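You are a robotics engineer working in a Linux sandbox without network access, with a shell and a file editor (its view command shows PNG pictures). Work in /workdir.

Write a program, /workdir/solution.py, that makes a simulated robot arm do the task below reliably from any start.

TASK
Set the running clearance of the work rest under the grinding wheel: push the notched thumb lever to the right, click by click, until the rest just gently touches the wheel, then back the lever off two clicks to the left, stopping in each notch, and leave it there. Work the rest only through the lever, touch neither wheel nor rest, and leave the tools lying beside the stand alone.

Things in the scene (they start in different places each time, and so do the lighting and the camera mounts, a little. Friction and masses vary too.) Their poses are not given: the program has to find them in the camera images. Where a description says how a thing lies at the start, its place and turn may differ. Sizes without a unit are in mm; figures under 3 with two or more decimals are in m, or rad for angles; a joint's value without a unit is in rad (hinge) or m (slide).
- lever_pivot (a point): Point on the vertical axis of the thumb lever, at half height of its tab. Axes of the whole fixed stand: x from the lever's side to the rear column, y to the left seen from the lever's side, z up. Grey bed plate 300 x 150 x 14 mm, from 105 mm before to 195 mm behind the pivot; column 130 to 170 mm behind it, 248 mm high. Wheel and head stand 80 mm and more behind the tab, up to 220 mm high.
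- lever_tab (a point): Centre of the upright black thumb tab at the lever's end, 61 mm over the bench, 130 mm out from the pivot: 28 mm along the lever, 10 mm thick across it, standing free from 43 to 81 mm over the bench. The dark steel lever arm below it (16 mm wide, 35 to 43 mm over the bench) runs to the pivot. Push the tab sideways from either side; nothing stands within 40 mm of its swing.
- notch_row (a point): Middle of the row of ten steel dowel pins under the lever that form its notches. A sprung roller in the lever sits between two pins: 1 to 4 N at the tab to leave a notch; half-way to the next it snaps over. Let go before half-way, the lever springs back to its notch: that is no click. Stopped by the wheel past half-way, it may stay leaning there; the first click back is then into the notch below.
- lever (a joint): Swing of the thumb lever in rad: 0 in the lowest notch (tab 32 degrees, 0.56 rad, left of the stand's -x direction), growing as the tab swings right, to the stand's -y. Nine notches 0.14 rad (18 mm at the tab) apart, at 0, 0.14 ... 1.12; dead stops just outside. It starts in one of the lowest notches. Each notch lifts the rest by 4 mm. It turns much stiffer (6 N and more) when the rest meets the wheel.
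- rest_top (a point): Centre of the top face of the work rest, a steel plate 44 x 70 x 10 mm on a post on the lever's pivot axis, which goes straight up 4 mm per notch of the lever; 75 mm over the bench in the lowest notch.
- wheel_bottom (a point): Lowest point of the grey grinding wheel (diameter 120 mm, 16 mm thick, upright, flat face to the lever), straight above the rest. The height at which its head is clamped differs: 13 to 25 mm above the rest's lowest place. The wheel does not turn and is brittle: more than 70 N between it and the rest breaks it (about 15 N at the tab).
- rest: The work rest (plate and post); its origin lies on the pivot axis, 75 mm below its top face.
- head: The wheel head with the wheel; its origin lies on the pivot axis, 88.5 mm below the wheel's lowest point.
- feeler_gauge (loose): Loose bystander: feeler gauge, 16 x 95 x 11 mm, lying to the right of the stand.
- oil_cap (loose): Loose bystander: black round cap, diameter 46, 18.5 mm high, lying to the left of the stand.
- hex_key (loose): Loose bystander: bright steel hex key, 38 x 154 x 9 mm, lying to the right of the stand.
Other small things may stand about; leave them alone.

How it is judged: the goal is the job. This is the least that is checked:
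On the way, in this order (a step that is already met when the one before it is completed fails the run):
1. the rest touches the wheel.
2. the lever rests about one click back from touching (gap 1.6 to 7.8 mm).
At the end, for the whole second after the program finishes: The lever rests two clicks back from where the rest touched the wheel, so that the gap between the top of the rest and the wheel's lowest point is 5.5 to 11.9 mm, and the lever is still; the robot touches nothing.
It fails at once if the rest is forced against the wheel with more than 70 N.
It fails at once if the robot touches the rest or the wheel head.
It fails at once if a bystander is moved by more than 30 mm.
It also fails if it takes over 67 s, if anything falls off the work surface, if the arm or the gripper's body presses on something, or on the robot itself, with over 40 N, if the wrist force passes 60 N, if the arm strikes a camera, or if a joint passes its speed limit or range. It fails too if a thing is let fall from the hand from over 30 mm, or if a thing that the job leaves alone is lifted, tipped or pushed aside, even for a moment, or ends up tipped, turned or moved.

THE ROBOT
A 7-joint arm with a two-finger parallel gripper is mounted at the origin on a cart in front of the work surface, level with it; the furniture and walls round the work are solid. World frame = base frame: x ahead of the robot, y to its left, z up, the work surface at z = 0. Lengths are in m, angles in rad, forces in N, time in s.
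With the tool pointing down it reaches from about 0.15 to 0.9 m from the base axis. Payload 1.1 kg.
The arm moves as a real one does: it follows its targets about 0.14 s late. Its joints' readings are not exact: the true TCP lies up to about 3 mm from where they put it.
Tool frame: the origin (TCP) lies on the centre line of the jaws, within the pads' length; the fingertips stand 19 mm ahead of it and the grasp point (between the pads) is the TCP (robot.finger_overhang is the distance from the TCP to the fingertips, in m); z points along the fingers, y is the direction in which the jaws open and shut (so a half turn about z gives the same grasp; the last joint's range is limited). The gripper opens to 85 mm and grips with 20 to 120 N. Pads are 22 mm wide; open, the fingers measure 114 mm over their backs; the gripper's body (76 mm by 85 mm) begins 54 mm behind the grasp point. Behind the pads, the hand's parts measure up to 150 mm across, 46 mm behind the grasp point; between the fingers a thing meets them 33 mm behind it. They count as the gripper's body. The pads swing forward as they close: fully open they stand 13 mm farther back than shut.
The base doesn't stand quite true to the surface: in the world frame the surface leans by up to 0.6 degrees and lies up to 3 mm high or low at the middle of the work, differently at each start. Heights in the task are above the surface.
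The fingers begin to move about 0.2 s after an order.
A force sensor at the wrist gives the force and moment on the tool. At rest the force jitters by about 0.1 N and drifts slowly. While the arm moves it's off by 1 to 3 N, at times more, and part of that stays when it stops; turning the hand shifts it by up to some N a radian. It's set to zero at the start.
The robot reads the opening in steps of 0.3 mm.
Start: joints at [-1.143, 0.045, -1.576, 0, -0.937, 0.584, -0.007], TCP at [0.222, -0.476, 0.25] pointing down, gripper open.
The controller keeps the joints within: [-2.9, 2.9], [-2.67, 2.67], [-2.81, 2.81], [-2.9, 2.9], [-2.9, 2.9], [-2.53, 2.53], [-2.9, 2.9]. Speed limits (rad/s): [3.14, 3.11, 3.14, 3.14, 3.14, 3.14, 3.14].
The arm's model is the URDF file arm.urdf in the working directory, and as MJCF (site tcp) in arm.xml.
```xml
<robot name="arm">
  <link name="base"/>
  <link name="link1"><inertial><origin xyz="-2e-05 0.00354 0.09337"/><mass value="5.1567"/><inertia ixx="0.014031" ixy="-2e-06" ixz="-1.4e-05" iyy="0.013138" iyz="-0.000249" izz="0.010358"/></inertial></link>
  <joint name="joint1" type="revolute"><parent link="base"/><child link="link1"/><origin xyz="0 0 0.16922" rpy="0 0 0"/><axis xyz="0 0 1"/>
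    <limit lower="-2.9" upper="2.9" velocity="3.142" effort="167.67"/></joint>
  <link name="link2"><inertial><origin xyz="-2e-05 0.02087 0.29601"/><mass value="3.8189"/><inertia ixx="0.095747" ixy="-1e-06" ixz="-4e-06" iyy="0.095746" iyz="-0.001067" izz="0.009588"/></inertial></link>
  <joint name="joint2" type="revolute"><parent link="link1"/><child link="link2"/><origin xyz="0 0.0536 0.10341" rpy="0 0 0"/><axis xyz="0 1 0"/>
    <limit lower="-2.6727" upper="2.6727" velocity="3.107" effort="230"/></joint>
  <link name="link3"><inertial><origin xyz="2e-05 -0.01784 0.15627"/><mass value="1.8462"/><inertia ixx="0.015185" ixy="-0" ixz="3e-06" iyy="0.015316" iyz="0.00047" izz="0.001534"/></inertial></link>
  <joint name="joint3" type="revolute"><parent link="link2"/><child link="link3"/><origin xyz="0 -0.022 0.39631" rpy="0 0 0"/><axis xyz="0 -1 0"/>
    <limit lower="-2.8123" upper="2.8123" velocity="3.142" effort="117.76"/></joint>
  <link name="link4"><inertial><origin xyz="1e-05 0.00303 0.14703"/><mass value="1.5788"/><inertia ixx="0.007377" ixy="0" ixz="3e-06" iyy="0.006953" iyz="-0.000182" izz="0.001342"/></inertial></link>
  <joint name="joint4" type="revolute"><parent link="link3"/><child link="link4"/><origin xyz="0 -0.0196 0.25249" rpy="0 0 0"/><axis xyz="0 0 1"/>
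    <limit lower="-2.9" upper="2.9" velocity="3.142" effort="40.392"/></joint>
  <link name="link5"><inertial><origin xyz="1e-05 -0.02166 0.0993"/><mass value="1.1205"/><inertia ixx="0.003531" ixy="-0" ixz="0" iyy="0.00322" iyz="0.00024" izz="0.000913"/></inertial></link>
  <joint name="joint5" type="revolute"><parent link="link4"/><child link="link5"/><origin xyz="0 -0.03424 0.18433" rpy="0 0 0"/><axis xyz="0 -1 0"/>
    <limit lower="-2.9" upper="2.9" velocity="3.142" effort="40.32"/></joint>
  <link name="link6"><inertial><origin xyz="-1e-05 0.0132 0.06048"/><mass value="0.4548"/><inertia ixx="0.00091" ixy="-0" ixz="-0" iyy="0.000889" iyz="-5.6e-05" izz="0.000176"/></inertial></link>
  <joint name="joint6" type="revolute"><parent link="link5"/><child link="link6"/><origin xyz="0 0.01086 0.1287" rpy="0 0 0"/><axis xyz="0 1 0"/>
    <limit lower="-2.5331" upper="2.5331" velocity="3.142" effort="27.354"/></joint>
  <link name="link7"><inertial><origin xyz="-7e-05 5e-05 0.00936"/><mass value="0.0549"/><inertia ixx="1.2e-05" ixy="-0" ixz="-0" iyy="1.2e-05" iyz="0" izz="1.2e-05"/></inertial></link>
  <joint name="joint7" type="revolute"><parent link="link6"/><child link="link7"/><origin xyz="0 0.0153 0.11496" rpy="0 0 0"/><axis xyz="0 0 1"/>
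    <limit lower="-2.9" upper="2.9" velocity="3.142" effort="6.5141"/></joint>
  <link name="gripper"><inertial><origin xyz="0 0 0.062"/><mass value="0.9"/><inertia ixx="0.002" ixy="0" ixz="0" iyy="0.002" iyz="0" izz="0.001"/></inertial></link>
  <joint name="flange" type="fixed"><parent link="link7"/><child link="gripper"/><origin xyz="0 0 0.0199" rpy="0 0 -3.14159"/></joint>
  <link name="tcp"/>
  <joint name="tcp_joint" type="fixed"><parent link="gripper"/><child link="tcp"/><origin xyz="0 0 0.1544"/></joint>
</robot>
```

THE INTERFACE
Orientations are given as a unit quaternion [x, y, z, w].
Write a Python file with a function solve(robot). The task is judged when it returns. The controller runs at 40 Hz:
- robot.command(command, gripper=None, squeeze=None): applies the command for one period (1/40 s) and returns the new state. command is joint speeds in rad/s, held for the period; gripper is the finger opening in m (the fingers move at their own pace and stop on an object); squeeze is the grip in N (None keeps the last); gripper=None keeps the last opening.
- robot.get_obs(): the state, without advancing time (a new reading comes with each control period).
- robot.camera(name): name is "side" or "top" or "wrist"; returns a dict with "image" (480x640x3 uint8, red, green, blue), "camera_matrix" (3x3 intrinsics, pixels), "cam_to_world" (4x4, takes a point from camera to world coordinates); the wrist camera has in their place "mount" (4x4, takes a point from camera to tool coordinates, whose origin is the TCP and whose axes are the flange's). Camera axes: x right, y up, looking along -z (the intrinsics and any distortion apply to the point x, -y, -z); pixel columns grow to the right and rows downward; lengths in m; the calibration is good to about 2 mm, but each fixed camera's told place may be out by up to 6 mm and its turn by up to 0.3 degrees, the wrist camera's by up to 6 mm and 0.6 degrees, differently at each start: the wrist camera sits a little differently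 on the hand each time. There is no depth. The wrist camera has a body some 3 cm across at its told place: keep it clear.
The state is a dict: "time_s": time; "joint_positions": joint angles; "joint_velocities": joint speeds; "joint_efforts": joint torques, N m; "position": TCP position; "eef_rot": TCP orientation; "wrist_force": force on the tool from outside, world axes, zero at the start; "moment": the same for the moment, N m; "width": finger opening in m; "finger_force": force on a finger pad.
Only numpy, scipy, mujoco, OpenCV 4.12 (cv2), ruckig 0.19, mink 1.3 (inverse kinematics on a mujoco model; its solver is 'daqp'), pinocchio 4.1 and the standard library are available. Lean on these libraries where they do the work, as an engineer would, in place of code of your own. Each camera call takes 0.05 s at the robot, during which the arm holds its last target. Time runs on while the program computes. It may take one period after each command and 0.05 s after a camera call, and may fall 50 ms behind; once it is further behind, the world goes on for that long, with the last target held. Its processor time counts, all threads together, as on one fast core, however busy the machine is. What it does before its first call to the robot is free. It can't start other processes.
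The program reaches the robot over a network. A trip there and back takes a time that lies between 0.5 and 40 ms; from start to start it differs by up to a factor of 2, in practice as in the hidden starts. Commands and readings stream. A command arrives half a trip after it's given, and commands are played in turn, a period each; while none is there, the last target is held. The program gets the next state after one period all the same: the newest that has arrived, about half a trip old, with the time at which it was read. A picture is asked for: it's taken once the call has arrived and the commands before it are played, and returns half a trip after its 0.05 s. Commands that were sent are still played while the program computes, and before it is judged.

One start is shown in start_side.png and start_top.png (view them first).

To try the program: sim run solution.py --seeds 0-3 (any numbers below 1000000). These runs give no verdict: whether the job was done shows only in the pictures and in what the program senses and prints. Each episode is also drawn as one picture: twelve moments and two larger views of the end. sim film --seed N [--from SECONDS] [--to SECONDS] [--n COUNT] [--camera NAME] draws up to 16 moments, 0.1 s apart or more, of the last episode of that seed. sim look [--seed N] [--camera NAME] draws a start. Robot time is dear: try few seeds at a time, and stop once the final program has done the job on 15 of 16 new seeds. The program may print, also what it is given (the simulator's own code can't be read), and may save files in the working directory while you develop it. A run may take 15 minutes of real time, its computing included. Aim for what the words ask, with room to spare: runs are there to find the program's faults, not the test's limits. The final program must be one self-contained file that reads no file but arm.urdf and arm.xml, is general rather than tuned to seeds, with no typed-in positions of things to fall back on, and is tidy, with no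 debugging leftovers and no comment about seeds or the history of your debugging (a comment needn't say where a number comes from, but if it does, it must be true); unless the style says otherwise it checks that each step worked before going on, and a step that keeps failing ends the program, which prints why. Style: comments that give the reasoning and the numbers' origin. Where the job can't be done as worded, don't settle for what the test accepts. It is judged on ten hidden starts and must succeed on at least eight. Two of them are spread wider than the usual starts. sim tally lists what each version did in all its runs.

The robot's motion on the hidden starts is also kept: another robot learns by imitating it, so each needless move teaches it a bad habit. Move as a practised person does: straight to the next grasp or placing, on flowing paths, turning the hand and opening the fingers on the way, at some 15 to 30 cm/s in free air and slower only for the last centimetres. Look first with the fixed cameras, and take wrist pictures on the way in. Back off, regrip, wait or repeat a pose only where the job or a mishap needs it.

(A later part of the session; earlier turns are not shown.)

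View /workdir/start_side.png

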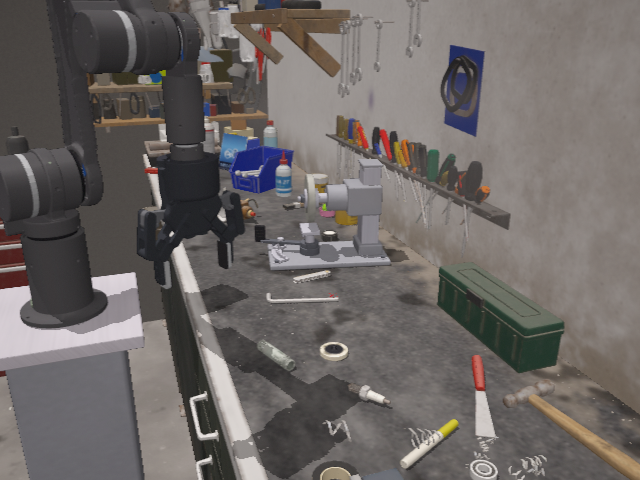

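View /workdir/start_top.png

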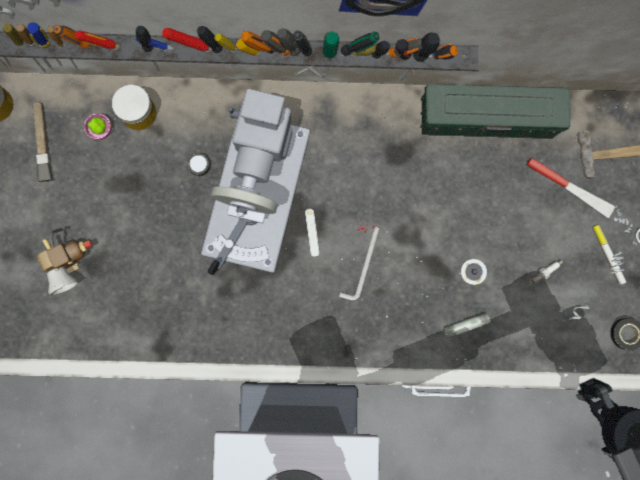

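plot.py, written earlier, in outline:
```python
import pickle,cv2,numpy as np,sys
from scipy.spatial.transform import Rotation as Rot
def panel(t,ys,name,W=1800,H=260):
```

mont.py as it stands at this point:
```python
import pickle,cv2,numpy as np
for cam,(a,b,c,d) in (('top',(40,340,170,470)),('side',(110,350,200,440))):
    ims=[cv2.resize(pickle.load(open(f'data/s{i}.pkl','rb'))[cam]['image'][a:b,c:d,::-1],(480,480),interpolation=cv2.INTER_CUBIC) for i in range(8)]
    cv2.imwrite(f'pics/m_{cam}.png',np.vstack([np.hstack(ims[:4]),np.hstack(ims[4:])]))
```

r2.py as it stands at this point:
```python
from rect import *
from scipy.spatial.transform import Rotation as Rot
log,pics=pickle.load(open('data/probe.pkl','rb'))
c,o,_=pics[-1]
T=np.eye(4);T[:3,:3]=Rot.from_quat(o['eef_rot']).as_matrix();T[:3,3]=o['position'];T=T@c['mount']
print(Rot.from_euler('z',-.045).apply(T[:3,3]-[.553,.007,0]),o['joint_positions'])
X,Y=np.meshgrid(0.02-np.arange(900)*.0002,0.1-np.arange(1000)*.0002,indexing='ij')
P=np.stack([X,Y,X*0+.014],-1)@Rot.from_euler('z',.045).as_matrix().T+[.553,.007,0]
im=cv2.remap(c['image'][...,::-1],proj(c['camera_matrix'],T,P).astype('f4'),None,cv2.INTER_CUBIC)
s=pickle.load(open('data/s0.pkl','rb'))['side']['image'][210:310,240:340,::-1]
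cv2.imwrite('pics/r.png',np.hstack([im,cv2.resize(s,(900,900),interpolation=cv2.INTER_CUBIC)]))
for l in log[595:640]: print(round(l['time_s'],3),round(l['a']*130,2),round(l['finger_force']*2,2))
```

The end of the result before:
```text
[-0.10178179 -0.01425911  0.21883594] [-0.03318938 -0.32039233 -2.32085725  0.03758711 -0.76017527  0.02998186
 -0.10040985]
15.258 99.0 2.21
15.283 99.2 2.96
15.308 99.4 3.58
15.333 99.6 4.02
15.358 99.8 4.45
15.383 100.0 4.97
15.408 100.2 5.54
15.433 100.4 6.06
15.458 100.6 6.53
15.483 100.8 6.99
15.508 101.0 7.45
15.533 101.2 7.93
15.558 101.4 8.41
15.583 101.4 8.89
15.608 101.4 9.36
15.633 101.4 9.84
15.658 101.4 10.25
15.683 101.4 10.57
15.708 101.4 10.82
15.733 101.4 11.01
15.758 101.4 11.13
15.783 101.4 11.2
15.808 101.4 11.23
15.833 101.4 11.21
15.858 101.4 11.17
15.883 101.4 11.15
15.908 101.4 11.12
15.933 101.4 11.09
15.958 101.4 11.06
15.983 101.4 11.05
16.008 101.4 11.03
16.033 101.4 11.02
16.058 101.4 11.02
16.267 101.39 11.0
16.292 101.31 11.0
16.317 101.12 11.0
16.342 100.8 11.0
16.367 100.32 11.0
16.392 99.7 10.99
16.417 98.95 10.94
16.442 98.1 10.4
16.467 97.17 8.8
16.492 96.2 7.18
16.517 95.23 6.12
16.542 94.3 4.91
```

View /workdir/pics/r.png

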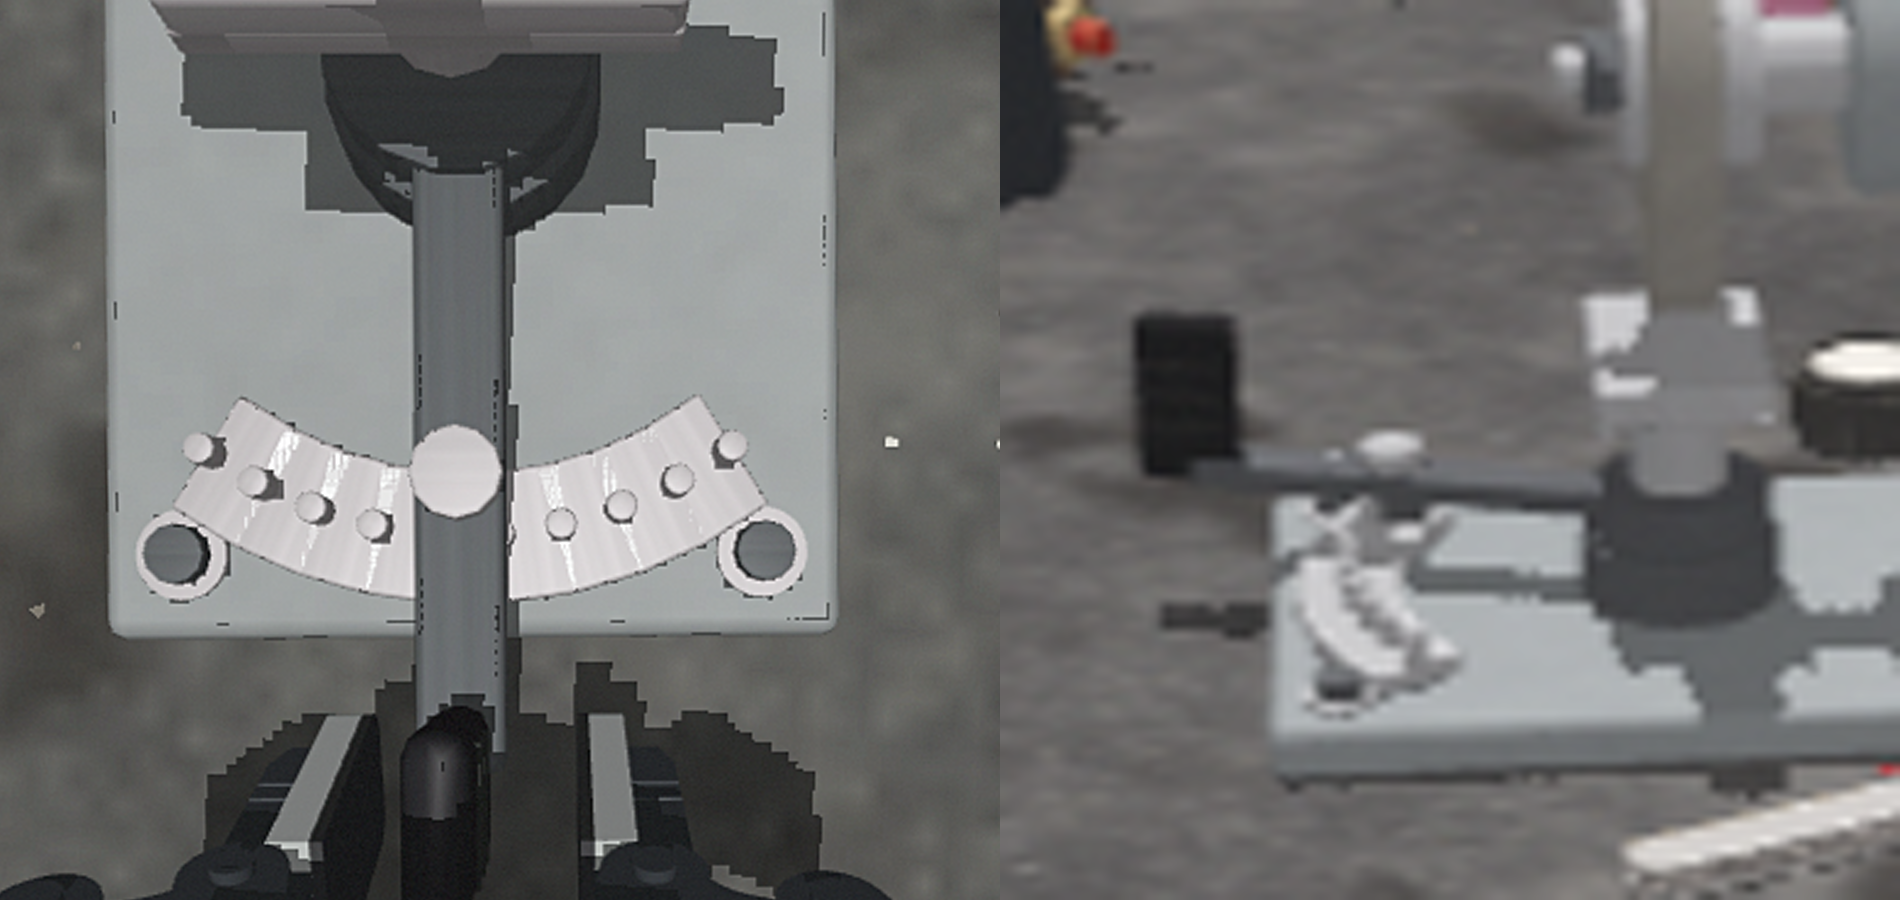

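```bash
cd /workdir; cat > solution.py <<'E'
"""Set the work rest's clearance under the grinding wheel with the thumb lever.

The top camera finds the stand and a wrist picture on the way in refines it.
The half-open fingers straddle the tab without gripping it: the left finger
pushes it up the notches, the right one brings it back, and the play between
them lets the lever snap into each notch by itself. The pad force tells when
the rest meets the wheel; the wrist camera tells where the lever stands.

Units are m, rad, N and s. "Stand frame" has its origin on the bench under the
lever's pivot and the axes given in the task.
"""
from collections import deque

import cv2
import mink
import mujoco
import numpy as np
import ruckig
from scipy.interpolate import BPoly, CubicSpline
from scipy.optimize import least_squares
from scipy.spatial.transform import Rotation, Slerp

DT = 1 / 40

# The mechanism, from the task description.
NOTCH = 0.14
TOP_NOTCH = 8
LEVER_ZERO = -0.56          # lever heading in the lowest notch, in the stand frame
TAB_RADIUS = 0.130
TAB_THICKNESS = 0.010
BED_TOP = 0.014
LIFT_PER_RAD = 0.004 / NOTCH

# The hand at the tab. Leaning it back by 20 degrees keeps the wrist camera,
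# which sticks out 79 mm on the wheel's side, away from the wheel. The lowest
# fingertip corner is then 53 mm up, 10 mm over the lever arm, and the lower
# halves of the pads face the middle of the tab.
HAND_LEAN = 0.35
HAND_RADIUS = 0.134
HAND_HEIGHT = 0.075
OPENING = 0.034             # 12 mm each side of the tab; the wrist camera may be out by 8
PLAY = OPENING - TAB_THICKNESS
STANDOFF = 0.070            # back along the fingers: the tips clear the tab by 38 mm

TRAVEL_SPEED = 0.30
ENTRY_SPEED = 0.09
EXIT_SPEED = 0.15
TRAVEL_ACCEL = 0.7
BACK_OFF_SPEED = 0.04
BUMP_FORCE = 8.0            # well over the wrist sensor's 1 to 3 N error in motion

# Feeling for the wheel. A notch takes at most 4 N, the wheel 6 N and more, and
# 15 N breaks it. Against the wheel the force was measured to rise by 2.4 N/mm,
# 0.17 s behind the commands, so at 12 mm/s about 5 N are already under way when
# contact begins. The feed therefore slows in step with the force it feels.
TOUCH_FORCE = 5.0
FEED_SPEED = 0.012
CREEP_SPEED = 0.003
FORCE_DELAY_STEPS = 7
FINGER_GIVE = 0.00025       # m/N that the joint readings do not show, measured
SNAP_CLEARANCE = 0.0025     # the finger stops this short of a notch; the spring does the rest
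SEATED = 0.2 * NOTCH        # a lever this near a notch counts as in it
NOTCH_PAUSE = 0.7           # a distinct stop between the two clicks
SETTLE = 0.3                # twice the arm's lag
TRIES = 3


class StepFailed(Exception):
    """A step could not be completed; the message says why."""


# ---------------------------------------------------------------- vision

def line_edges(start, end, z, normal, count):
    """Edge samples, as rows of (point, unit normal from bright to dark)."""
    xy = np.linspace(start, end, count)
    return np.column_stack([xy, np.tile([z, *normal, 0.0], (count, 1))])


def arc_edges(centre, radius, z, angles, outward=1.0):
    """Edge samples on a circle that is bright inside (or outside, for outward=-1)."""
    radial = np.column_stack([np.cos(angles), np.sin(angles), np.zeros(len(angles))])
    return np.hstack([[*centre, z] + radius * radial, outward * radial])


def full_turn(count):
    return np.linspace(0, 2 * np.pi, count, endpoint=False)


# The outlines of the bed plate and lever arm are from the task description. The
# bright pin plate, the front bolts with their washers and the roller's cap were
# measured in wrist and side pictures. The bed's rim is rounded, which puts its
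# outline a little under its top face.
STAND_EDGES = np.vstack([
    line_edges((-0.100, 0.075), (0.190, 0.075), 0.011, (0, 1), 50),
    line_edges((-0.100, -0.075), (0.190, -0.075), 0.011, (0, -1), 50),
    line_edges((-0.105, -0.070), (-0.105, 0.070), 0.011, (-1, 0), 30),
    arc_edges((0, 0), 0.098, 0.015, np.pi + np.linspace(-0.48, 0.48, 20)),
    arc_edges((0, 0), 0.072, 0.015, np.pi + np.linspace(-0.65, 0.65, 20), -1),
    *[arc_edges((-0.089, y), 0.0062, 0.020, full_turn(12), -1) for y in (-0.059, 0.059)],
])
LEVER_EDGES = np.vstack([
    arc_edges((-0.076, 0), 0.0075, 0.049, full_turn(40)),
    line_edges((-0.040, 0.008), (-0.102, 0.008), 0.041, (0, -1), 14),
    line_edges((-0.040, -0.008), (-0.102, -0.008), 0.041, (0, 1), 14),
])
CLEAR_EDGE = 0.15           # step in log brightness at which an edge's score saturates
MIN_MATCH = 0.3


def turn_z(angle):
    c, s = np.cos(angle), np.sin(angle)
    return np.array([[c, -s, 0], [s, c, 0], [0, 0, 1]])


def place(edges, stand, extra_turn=0.0):
    """World points and normals of edge samples, for a stand pose (x, y, z, yaw)."""
    rotation = turn_z(stand[3] + extra_turn)
    return edges[:, :3] @ rotation.T + stand[:3], edges[:, 3:] @ rotation.T


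class Picture:
    """A calibrated image that is sampled at world points."""

    def __init__(self, shot, cam_to_world):
        # The median removes hairlines; the logarithm makes an edge score the
        # same in light and in shadow.
        grey = cv2.medianBlur(cv2.cvtColor(shot["image"], cv2.COLOR_RGB2GRAY), 3)
        self.image = cv2.GaussianBlur(np.log(grey.astype(np.float32) + 20), (0, 0), 0.7)
        self.matrix = np.asarray(shot["camera_matrix"])
        self.pose = np.asarray(cam_to_world)
        self.pixel = (self.pose[2, 3] - BED_TOP) / self.matrix[0, 0]   # its size on the bed

    def brightness(self, points):
        """Log brightness at world points, NaN outside the image."""
        rays = (points - self.pose[:3, 3]) @ (self.pose[:3, :3] * [1, -1, -1] @ self.matrix.T)
        uv = (rays[..., :2] / rays[..., 2:]).astype(np.float32)
        values = cv2.remap(self.image, uv.reshape(-1, uv.shape[-2], 2), None,
                           cv2.INTER_LINEAR, borderValue=np.nan)
        return values.reshape(uv.shape[:-1])

    def contrast(self, points, normals, reach):
        """Drop in brightness across edges, sampled `reach` to either side."""
        step = reach * normals
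        return np.nan_to_num(self.brightness(points - step) - self.brightness(points + step))

    def match(self, points, normals):
        """How well the edges in view agree with the image: 1 fully, 0 by chance."""
        seen = np.isfinite(self.brightness(points))
        score = np.tanh(self.contrast(points, normals, 1.5 * self.pixel) / CLEAR_EDGE)
        return score.sum() / max(seen.sum(), len(points) / 2)


def search_bench(picture):
    """Rough stand pose: correlate its edges with a plan view of the arm's reach."""
    cell, half = 0.004, 55      # the template spans 220 mm each way from the pivot
    xs, ys = np.arange(0.08, 1.12, cell), np.arange(-0.72, 0.72, cell)
    grid = np.stack(np.broadcast_arrays(xs[:, None], ys, BED_TOP), axis=-1)
    slope = np.dstack([picture.contrast(grid, axis, cell) for axis in np.eye(3)[:2]])
    slope /= np.linalg.norm(slope, axis=2, keepdims=True) + CLEAR_EDGE
    candidates = []
    for yaw in np.radians(np.arange(-60, 61, 3)):   # the lever's side faces the robot
        points, normals = place(STAND_EDGES, np.array([0, 0, 0, yaw]))
        template = np.zeros((2 * half + 1, 2 * half + 1, 2), np.float32)
        cells = np.rint(points[:, :2] / cell).astype(int) + half
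        np.add.at(template, tuple(cells.T), normals[:, :2])
        _, score, _, (col, row) = cv2.minMaxLoc(cv2.matchTemplate(slope, template, cv2.TM_CCORR))
        candidates.append((score, xs[row + half], ys[col + half], 0.0, yaw))
    return np.array(max(candidates)[1:])


def search_nearby(picture, stand):
    """Slide the stand by up to 24 mm, the sum of both cameras' and the arm's errors."""
    steps = np.linspace(-0.024, 0.024, 17)
    shifts = np.array([(x, y, 0, 0) for x in steps for y in steps])
    points, normals = place(STAND_EDGES, stand)
    contrast = picture.contrast(points + shifts[:, None, :3], normals, 0.0025)
    return stand + shifts[np.tanh(contrast / CLEAR_EDGE).sum(axis=1).argmax()]


def fit_stand(picture, stand):
    """Pull the model onto the nearest image edges; None if they do not agree."""
    for reach in (max(0.004, 3 * picture.pixel), 2.5 * picture.pixel):
        points, normals = place(STAND_EDGES, stand)
        offsets = np.linspace(-reach, reach, 25)
        contrast = picture.contrast(points + offsets[:, None, None] * normals, normals, picture.pixel)
        found = points + offsets[contrast.argmax(axis=0), None] * normals
        weight = np.clip(contrast.max(axis=0) / CLEAR_EDGE, 0, 1) / picture.pixel
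        # An image edge fixes a plane through the camera that the model point must lie in.
        planes = np.cross(found - picture.pose[:3, 3], np.cross(normals, [0, 0, 1]))
        planes *= (weight / np.linalg.norm(planes, axis=1))[:, None]

        def residuals(pose):
            misses = np.sum((place(STAND_EDGES, pose)[0] - found) * planes, axis=1)
            # Squashing the misses mutes shadows and hidden edges. The last term
            # keeps the bench near z = 0 where a far camera cannot tell its height.
            return np.append(misses / (1 + misses ** 2) ** 0.4, pose[2] / 0.002)

        stand = least_squares(residuals, stand, method="lm", ftol=1e-4, max_nfev=60).x
    return stand if picture.match(*place(STAND_EDGES, stand)) > MIN_MATCH else None


def fit_lever(picture, stand):
    """The lever's angle on the stand, or None if it is not seen."""
    def best_of(angles, reach, saturation):
        placed = np.array([place(LEVER_EDGES, stand, LEVER_ZERO + a) for a in angles])
        contrast = picture.contrast(placed[:, 0], placed[:, 1], reach)
        return angles[np.tanh(contrast / saturation).sum(axis=1).argmax()]

    angle = best_of(np.arange(-0.06, TOP_NOTCH * NOTCH + 0.07, 0.015), 0.002, 2 * CLEAR_EDGE)
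    angle = best_of(angle + np.linspace(-0.03, 0.03, 31), picture.pixel, 4 * CLEAR_EDGE)
    seen = picture.match(*place(LEVER_EDGES, stand, LEVER_ZERO + angle)) > MIN_MATCH
    return angle if seen else None


def measure(take_picture, search, camera_name):
    """Stand pose and lever angle, from a new picture if one does not show them."""
    for _ in range(TRIES):
        picture = take_picture()
        stand = fit_stand(picture, search(picture))
        lever = None if stand is None else fit_lever(picture, stand)
        if lever is not None:
            return stand, lever
    raise StepFailed(f"the {camera_name} camera does not show the stand and its lever")


def look_from_top(arm):
    return measure(arm.top_picture, search_bench, "top")


def look_from_wrist(arm, stand):
    return measure(arm.wrist_picture, lambda picture: search_nearby(picture, stand), "wrist")


# ---------------------------------------------------------------- motion

class Profile:
    """Jerk-limited motion of one coordinate, a control period at a time."""

    def __init__(self, position, speed, accel):
        self.generator = ruckig.Ruckig(1, DT)
        self.input, self.output = ruckig.InputParameter(1), ruckig.OutputParameter(1)
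        self.input.current_position, self.input.current_velocity = [position], [speed]
        self.input.max_acceleration = [accel]
        self.input.max_jerk = [accel / (4 * DT)]

    def run_to(self, target, top_speed, end_speed=0.0):
        """Yield the position for each period until the target is reached."""
        self.input.target_position, self.input.target_velocity = [target], [end_speed]
        self.input.max_velocity = [top_speed]
        while self.generator.update(self.input, self.output) == ruckig.Result.Working:
            self.output.pass_to_input(self.input)
            yield self.output.new_position[0]
        yield target


class Arm:
    """Streams tool poses to the robot and reads its sensors."""

    def __init__(self, robot):
        model = mujoco.MjModel.from_xml_path("arm.xml")
        self.config = mink.Configuration(model)     # the commanded joints, not the measured
        self.tool_task = mink.FrameTask("tcp", "site", position_cost=1.0, orientation_cost=0.3)
        speeds = {model.joint(i).name: 2.0 for i in range(model.njnt)}   # the limit is 3.1
        self.limits = [mink.ConfigurationLimit(model, min_distance_from_limits=0.1),
                       mink.VelocityLimit(model, speeds)]
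        self.robot = robot
        self.state = robot.get_obs()
        self.config.update(np.asarray(self.state["joint_positions"]))

    def commanded_pose(self):
        pose = self.config.get_transform_frame_to_world("tcp", "site")
        return pose.translation().copy(), pose.rotation().as_matrix()

    def step(self, position, rotation):
        self.tool_task.set_target(
            mink.SE3.from_rotation_and_translation(mink.SO3.from_matrix(rotation), position))
        speeds = mink.solve_ik(self.config, [self.tool_task], DT, "daqp",
                               damping=1e-6, limits=self.limits)
        self.config.integrate_inplace(speeds, DT)
        self.state = self.robot.command(speeds, gripper=OPENING)

    def wait(self, seconds):
        for _ in range(round(seconds / DT)):
            self.state = self.robot.command(np.zeros(7))

    def glide(self, via, goal, top_speed, start_speed=0.0, end_speed=0.0, stop_if=None):
        """Follow a Bezier curve to the pose `goal`, turning the hand on the way.

        `via` are the inner control points. Returns False if `stop_if` cut it short.
        """
        start, start_rotation = self.commanded_pose()
        points = BPoly(np.array([start, *via, goal[0]])[:, None], [0, 1])(np.linspace(0, 1, 60))
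        along = np.append(0, np.cumsum(np.linalg.norm(np.diff(points, axis=0), axis=1)))
        path = CubicSpline(along, points)
        turn = Slerp([0, 1], Rotation.from_matrix([start_rotation, goal[1]]))
        for s in Profile(0.0, start_speed, TRAVEL_ACCEL).run_to(along[-1], top_speed, end_speed):
            self.step(path(s), turn(np.sin(np.pi / 2 * s / along[-1]) ** 2).as_matrix())
            if stop_if and stop_if():
                return False
        return True

    def tab_force(self):
        # With one pad loaded, finger_force was measured at half the wrist's force.
        # Unlike the wrist's it has no error from the arm's motion.
        return 2 * self.state["finger_force"]

    def wrist_force(self):
        return np.asarray(self.state["wrist_force"])

    def top_picture(self):
        shot = self.robot.camera("top")
        return Picture(shot, shot["cam_to_world"])

    def wrist_picture(self):
        shot = self.robot.camera("wrist")
        self.state = self.robot.get_obs()
        tool = np.eye(4)
        tool[:3, :3] = Rotation.from_quat(self.state["eef_rot"]).as_matrix()
        tool[:3, 3] = self.state["position"]
        return Picture(shot, tool @ shot["mount"])


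HAND_ON_LEVER = Rotation.from_euler("xy", [np.pi, -HAND_LEAN]).as_matrix()


def hand_pose(stand, angle, standoff=0.0):
    """Tool pose that centres the tab between the fingers for a lever at `angle`.

    The height is taken from z = 0, as the bench (3 mm off at most at the middle
    of the work) is better known than the cameras' places (6 mm).
    """
    heading = turn_z(stand[3] + LEVER_ZERO + angle)
    rotation = heading @ HAND_ON_LEVER
    position = [stand[0], stand[1], HAND_HEIGHT] - HAND_RADIUS * heading[:, 0]
    return position - standoff * rotation[:, 2], rotation


def hand_angle(stand, position):
    """The inverse of hand_pose: the lever angle at which a TCP position lies."""
    x, y, _ = turn_z(stand[3] + LEVER_ZERO).T @ (stand[:3] - position)
    return np.arctan2(y, x)


def swing(arm, stand, target):
    """Move the hand along the tab's arc; returns the largest force felt."""
    profile = Profile(hand_angle(stand, arm.commanded_pose()[0]), 0.0, TRAVEL_ACCEL / TAB_RADIUS)
    peak = 0.0
    for angle in profile.run_to(target, BACK_OFF_SPEED / TAB_RADIUS):
        arm.step(*hand_pose(stand, angle))
        peak = max(peak, arm.tab_force())
    return peak


# ---------------------------------------------------------------- the job

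def straddle_tab(arm):
    """Bring the fingers down on both sides of the tab; returns the stand's pose."""
    stand, lever = look_from_top(arm)
    start = arm.commanded_pose()[0]
    above, rotation = hand_pose(stand, lever, STANDOFF)
    # Stay high over the things on the bench, then curve in along the fingers.
    crest = above - 0.09 * rotation[:, 2]
    arm.glide([(start + crest) / 2, crest], (above, rotation), TRAVEL_SPEED, end_speed=ENTRY_SPEED)

    speed = ENTRY_SPEED
    for _ in range(TRIES):
        stand, lever = look_from_wrist(arm, stand)
        above, rotation = arm.commanded_pose()
        via = [above + STANDOFF / 6 * rotation[:, 2],     # line up before the tips reach the tab
               hand_pose(stand, lever, STANDOFF * 2 / 3)[0],
               hand_pose(stand, lever, STANDOFF / 2)[0]]
        unloaded = arm.wrist_force()

        def bumped():
            return (np.linalg.norm(arm.wrist_force() - unloaded) > BUMP_FORCE
                    or arm.tab_force() > TOUCH_FORCE)

        if arm.glide(via, hand_pose(stand, lever), ENTRY_SPEED, start_speed=speed, stop_if=bumped):
            return stand
        arm.glide([], hand_pose(stand, lever, STANDOFF), EXIT_SPEED)
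        arm.wait(SETTLE)
        speed = 0.0
    raise StepFailed("the fingers keep bumping into something on the way down to the tab")


def feed_until_stiff(arm, stand):
    """Push the tab to the right, notch after notch, until it resists more than a notch can."""
    angle = hand_angle(stand, arm.commanded_pose()[0])
    last_angle = TOP_NOTCH * NOTCH + PLAY / TAB_RADIUS
    sent = deque([angle], maxlen=FORCE_DELAY_STEPS)
    unloaded = arm.wrist_force()
    while arm.tab_force() < TOUCH_FORCE:
        if angle > last_angle:
            raise StepFailed("the hand swept the lever's whole swing without feeling the wheel")
        speed = max(FEED_SPEED * (1 - arm.tab_force() / TOUCH_FORCE), CREEP_SPEED)
        angle += speed * DT / TAB_RADIUS
        sent.append(angle)
        position, rotation = hand_pose(stand, angle)
        arm.step(position, rotation)
        if abs((arm.wrist_force() - unloaded) @ rotation[:, 1]) > BUMP_FORCE + arm.tab_force():
            raise StepFailed("the hand is pressing on something other than with its pad")
    # Take back the travel still under way, so that it does not go into the wheel.
    for angle in np.linspace(sent[-1], sent[0], 3)[1:]:
        arm.step(*hand_pose(stand, angle))


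def raise_to_wheel(arm, stand):
    """Bring the rest up to the wheel; returns the lever's angle at the touch."""
    for _ in range(TRIES):
        feed_until_stiff(arm, stand)
        arm.wait(SETTLE / 2)
        _, lever = look_from_wrist(arm, stand)
        if lever > TOP_NOTCH * NOTCH:
            raise StepFailed("the lever reached its end stop before the rest met the wheel")
        if arm.tab_force() > TOUCH_FORCE / 2:       # a passing jolt would be gone by now
            return lever
    raise StepFailed("the lever keeps giving way again: no steady touch on the wheel")


def click_into(arm, stand, notch, right_finger, pause):
    """Push the lever left into `notch`, stop, and see that it sits there freely.

    The right finger meets the tab when the hand is at the lever's angle plus `right_finger`.
    """
    target = notch * NOTCH + right_finger + SNAP_CLEARANCE / TAB_RADIUS
    for _ in range(TRIES):
        swing(arm, stand, target)
        arm.wait(pause)
        _, lever = look_from_wrist(arm, stand)
        short_by = lever - notch * NOTCH
        if abs(short_by) < SEATED:
            return lever
        if short_by < -NOTCH / 2:
            raise StepFailed(f"the lever went past notch {notch}")
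        target -= np.clip(short_by, -NOTCH / 4, NOTCH / 4)
    raise StepFailed(f"the lever does not settle in notch {notch}")


def set_clearance(arm, stand):
    """Touch the wheel and back off two clicks; returns the gap that is left."""
    touch = raise_to_wheel(arm, stand)
    # The left finger is now on the tab at a known lever angle, which ties the
    # hand's angle to the lever's without the camera mount's error.
    right_finger = (hand_angle(stand, arm.state["position"]) - touch
                    - (FINGER_GIVE * arm.tab_force() + PLAY) / TAB_RADIUS)
    # Stopped before half-way, the lever springs back to the notch below, which
    # is no click; past half-way that notch is the first click. Either way the
    # clicks count from the nearest notch.
    nearest = round(touch / NOTCH)
    click_into(arm, stand, nearest - 1, right_finger, NOTCH_PAUSE)
    lever = click_into(arm, stand, nearest - 2, right_finger, SETTLE)
    print(f"Touched the wheel at notch {touch / NOTCH:.2f}; left the lever in notch "
          f"{nearest - 2}, gap {1000 * LIFT_PER_RAD * (touch - lever):.1f} mm.")


def withdraw(arm, stand, sideways):
    """Lift the fingers off the tab, drifting `sideways` (m, to the right) as they go."""
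    angle = hand_angle(stand, arm.commanded_pose()[0]) + sideways / TAB_RADIUS
    arm.glide([hand_pose(stand, angle, STANDOFF / 4)[0]], hand_pose(stand, angle, STANDOFF), EXIT_SPEED)


def solve(robot):
    cv2.setNumThreads(1)        # processor time counts for all threads together
    arm = Arm(robot)
    stand = None
    try:
        stand = straddle_tab(arm)
        set_clearance(arm, stand)
        withdraw(arm, stand, PLAY / 4)      # away from the tab, which is by the right finger
    except StepFailed as reason:
        print(f"Stopped: {reason}.")
        if stand is not None:
            withdraw(arm, stand, 0.0)
E
cat > vt.py <<'E'
from solution import *
import pickle,time,glob
np.set_printoptions(precision=4,suppress=True);cv2.setNumThreads(1)
def rep(p,s0,t):
    s=fit_stand(p,s0); l=fit_lever(p,s); dt=time.process_time()-t
    print(s0,s,'m %.2f lever %.2f m %.2f  t %.3f'%(p.match(*place(STAND_EDGES,s)),l/NOTCH,p.match(*place(LEVER_EDGES,s,LEVER_ZERO+l)),dt))
for i in range(8):
    c=pickle.load(open(f'data/s{i}.pkl','rb'))['top'];t=time.process_time();p=Picture(c,c['cam_to_world']);rep(p,search_bench(p),t)
for c,o,_ in pickle.load(open('data/probe.pkl','rb'))[1]:
    t=time.process_time();T=np.eye(4);T[:3,:3]=Rotation.from_quat(o['eef_rot']).as_matrix();T[:3,3]=o['position']
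    p=Picture(c,T@c['mount']);rep(p,search_nearby(p,np.array([.565,-.005,0,.03])),t)
E
python3 vt.py
```

```text
[ 0.544  -0.048   0.     -0.2618] [ 0.5456 -0.0482 -0.0009 -0.2945] m 0.89 lever 2.17 m 0.75  t 0.397
[0.588  0.072  0.     0.2618] [ 0.5877  0.072  -0.0028  0.2728] m 0.79 lever -0.01 m 0.75  t 0.391
[ 0.568   0.008   0.     -0.2618] [ 0.5665  0.0099 -0.001  -0.2445] m 0.87 lever 2.11 m 0.67  t 0.388
[0.552  0.008  0.     0.0524] [ 0.5531  0.0075 -0.0029  0.0499] m 0.88 lever 1.10 m 0.77  t 0.371
[ 0.596   0.124   0.     -0.2618] [ 0.5982  0.1241 -0.0028 -0.2564] m 0.86 lever 2.11 m 0.80  t 0.389
[ 0.608   0.028   0.     -0.1571] [ 0.6088  0.0284 -0.0029 -0.1258] m 0.77 lever 1.01 m 0.80  t 0.389
[ 0.584   0.032   0.     -0.0524] [ 0.5834  0.0331 -0.0026 -0.075 ] m 0.82 lever 0.14 m 0.79  t 0.376
[ 0.58    0.208   0.     -0.1571] [ 0.5807  0.2069 -0.0009 -0.1581] m 0.81 lever 2.21 m 0.82  t 0.428
[0.55 0.01 0.   0.03] [ 0.5508  0.0113 -0.0046  0.0499] m 0.81 lever 1.04 m 0.91  t 0.024
[0.55 0.01 0.   0.03] [ 0.5507  0.0109 -0.0036  0.0504] m 0.70 lever 1.03 m 0.80  t 0.022
[0.55  0.013 0.    0.03 ] [ 0.5508  0.0149 -0.0026  0.0525] m 0.73 lever 5.35 m 0.73  t 0.022
[0.55  0.013 0.    0.03 ] [ 0.5506  0.0147 -0.0029  0.0523] m 0.75 lever 5.10 m 0.71  t 0.021
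[0.55  0.013 0.    0.03 ] [ 0.5507  0.0136 -0.0035  0.0508] m 0.77 lever 4.85 m 0.83  t 0.022
[0.55 0.01 0.   0.03] [ 0.5506  0.0125 -0.0041  0.0508] m 0.77 lever 3.76 m 0.90  t 0.021
[0.55 0.01 0.   0.03] [ 0.5507  0.0117 -0.0036  0.0508] m 0.74 lever 2.70 m 0.91  t 0.021
[0.55 0.01 0.   0.03] [ 0.5505  0.0126 -0.0038  0.0513] m 0.76 lever 3.06 m 0.78  t 0.023
[0.55  0.013 0.    0.03 ] [ 0.5507  0.0137 -0.0035  0.0524] m 0.78 lever 4.08 m 0.71  t 0.024
```

```bash
cd /workdir; cat > wrap.txt <<'E'

_solve=solve
def solve(robot):
    import pickle
    log=[];pics=[]
    class P:
        def command(s,v,**k):
            o=robot.command(v,**k);log.append(dict(o,v=np.array(v)));return o
        def get_obs(s): return robot.get_obs()
        def camera(s,n):
            c=robot.camera(n);pics.append((n,c,robot.get_obs(),len(log)));return c
    try: _solve(P())
    finally: pickle.dump((log,pics,robot.camera('side')),open('/workdir/data/last.pkl','wb'))
E
cat > go.sh <<'E'
cat solution.py wrap.txt > dbg.py
for s in "$@"; do sim run dbg.py --seeds $s | grep -v '^1 run'; mv data/last.pkl data/r$s.pkl; done
E
cat > an.py <<'E'
from solution import *
from plot import panel
import pickle,sys
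np.set_printoptions(precision=4,suppress=True)
ps=[]
for s in sys.argv[1:]:
    log,pics,_=pickle.load(open(f'data/r{s}.pkl','rb'))
    g=lambda k:np.array([l[k] for l in log]);t=g('time_s');print('seed',s,'peak tab',2*g('finger_force').max(),'q',g('joint_positions').min(0),g('joint_positions').max(0))
    for n,c,o,i in pics:
        if n=='top': p=Picture(c,c['cam_to_world']);st=search_bench(p)
        else:
            T=np.eye(4);T[:3,:3]=Rotation.from_quat(o['eef_rot']).as_matrix();T[:3,3]=o['position'];p=Picture(c,T@c['mount']);st=search_nearby(p,st)
        st=fit_stand(p,st);l=fit_lever(p,st)
        print('  ',n,st,'m %.2f lever %.2f m %.2f F %.1f'%(p.match(*place(STAND_EDGES,st)),l/NOTCH,p.match(*place(LEVER_EDGES,st,LEVER_ZERO+l)),2*o['finger_force']),np.array([t[i-1],o['time_s'],t[i]]))
    R=Rotation.from_quat(g('eef_rot'));F=R.inv().apply(g('wrist_force'))
    v=np.linalg.norm(np.diff(g('position'),axis=0),axis=1)/np.maximum(np.diff(t),1e-3)
    ps+=[panel(t,[*F.T,2*g('finger_force')],f'F {s}',H=220),panel(t[1:],[v],'speed',H=140)]
cv2.imwrite('pics/p.png',np.vstack(ps[:8]))
E
bash go.sh 0 1 7; python3 an.py 0 1 7
```

View /workdir/pics/p.png

```text
seed 0: ran (16.44 s, 0.2 s of it while the program computed)
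  peaks (forces smoothed over 0.04 s; joint_speed as a share of its limit): {'wrist_N': 7.39, 'joint_speed': 0.38}
  printed:
    Touched the wheel at notch 5.06; left the lever in notch 3, gap 8.1 mm.
seed 0 drawn, picture: /workdir/pics/film_10_0.png
seed 1: ran (19.95 s, 0.19 s of it while the program computed)
  peaks (forces smoothed over 0.04 s; joint_speed as a share of its limit): {'wrist_N': 7.49, 'joint_speed': 0.35}
  printed:
    Touched the wheel at notch 4.61; left the lever in notch 3, gap 6.4 mm.
seed 1 drawn, picture: /workdir/pics/film_11_1.png
seed 7: ran (18.78 s, 0.22 s of it while the program computed)
  peaks (forces smoothed over 0.04 s; joint_speed as a share of its limit): {'wrist_N': 7.59, 'joint_speed': 0.39}
  printed:
    Touched the wheel at notch 5.70; left the lever in notch 4, gap 6.8 mm.
seed 7 drawn, picture: /workdir/pics/film_12_7.png
seed 0 peak tab 7.869900749064982 q [-1.1425 -0.588  -2.3441 -0.336  -1.0409  0.0205 -0.0934] [ 0.3351  0.0452 -1.5765  0.0393 -0.7489  0.5844  1.0317]
   top [ 0.5456 -0.0482 -0.0009 -0.2945] m 0.89 lever 2.17 m 0.75 F 0.0 [15.025  0.075  0.3  ]
   wrist [ 0.5388 -0.0482 -0.0069 -0.2871] m 0.81 lever 2.06 m 0.81 F 0.0 [2.625 2.725 2.75 ]
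   wrist [ 0.5367 -0.0482  0.0007 -0.2851] m 0.76 lever 5.06 m 0.79 F 5.7 [10.425  10.5167 10.5417]
   wrist [ 0.5365 -0.0493  0.0001 -0.2863] m 0.77 lever 3.85 m 0.83 F 1.6 [12.4417 12.5333 12.5583]
   wrist [ 0.5363 -0.0495  0.0002 -0.2869] m 0.75 lever 2.78 m 0.83 F 0.4 [13.4583 13.55   13.575 ]
   wrist [ 0.5362 -0.0494  0.0003 -0.2871] m 0.74 lever 3.04 m 0.83 F 1.2 [14.125 14.225 14.25 ]
seed 1 peak tab 7.0644213852938265 q [-1.1425 -0.5845 -2.2321 -0.3021 -1.0515  0.0448 -0.7746] [ 0.4625  0.0452 -1.5765  0.2758 -0.7028  0.5844  0.8734]
   top [ 0.5877  0.072  -0.0028  0.2728] m 0.79 lever -0.01 m 0.75 F 0.0 [18.5417  0.075   0.2917]
   wrist [ 0.5916  0.0695 -0.0079  0.2724] m 0.74 lever -0.02 m 0.80 F 0.0 [2.8917 2.9833 3.0083]
   wrist [ 0.5848  0.0696 -0.0024  0.2753] m 0.75 lever 4.61 m 0.79 F 6.5 [14.1333 14.225  14.25  ]
   wrist [ 0.5858  0.0692 -0.0035  0.274 ] m 0.76 lever 3.84 m 0.75 F 1.7 [15.95  16.05  16.075]
   wrist [ 0.5866  0.0685 -0.0036  0.2727] m 0.76 lever 2.76 m 0.76 F 0.6 [16.975  17.0667 17.0917]
   wrist [ 0.5865  0.0687 -0.0035  0.2718] m 0.76 lever 3.01 m 0.75 F 0.2 [17.6417 17.7417 17.7667]
seed 7 peak tab 7.38480695290491 q [-1.1425 -0.5985 -2.1795 -0.394  -1.0901  0.0648 -0.0075] [ 0.7956  0.1072 -1.5758  0.0032 -0.6907  0.5844  1.3961]
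   top [ 0.5807  0.2069 -0.0009 -0.1581] m 0.81 lever 2.21 m 0.82 F 0.0 [17.3667  0.075   0.3167]
   wrist [ 0.5796  0.2063 -0.0064 -0.1598] m 0.85 lever 1.99 m 0.90 F 0.0 [3.3917 3.4917 3.5167]
   wrist [ 0.5761  0.2063  0.0008 -0.1614] m 0.70 lever 5.70 m 0.77 F 6.6 [12.8917 12.9833 13.0083]
   wrist [ 0.5771  0.2053  0.0008 -0.1617] m 0.77 lever 4.81 m 0.91 F 1.7 [14.7583 14.85   14.875 ]
   wrist [ 0.5773  0.2045  0.0008 -0.1629] m 0.77 lever 3.71 m 0.90 F 0.3 [15.775  15.8667 15.8917]
   wrist [ 0.5773  0.2048  0.0008 -0.1622] m 0.77 lever 4.00 m 0.91 F 0.2 [16.4667 16.5667 16.5917]
```

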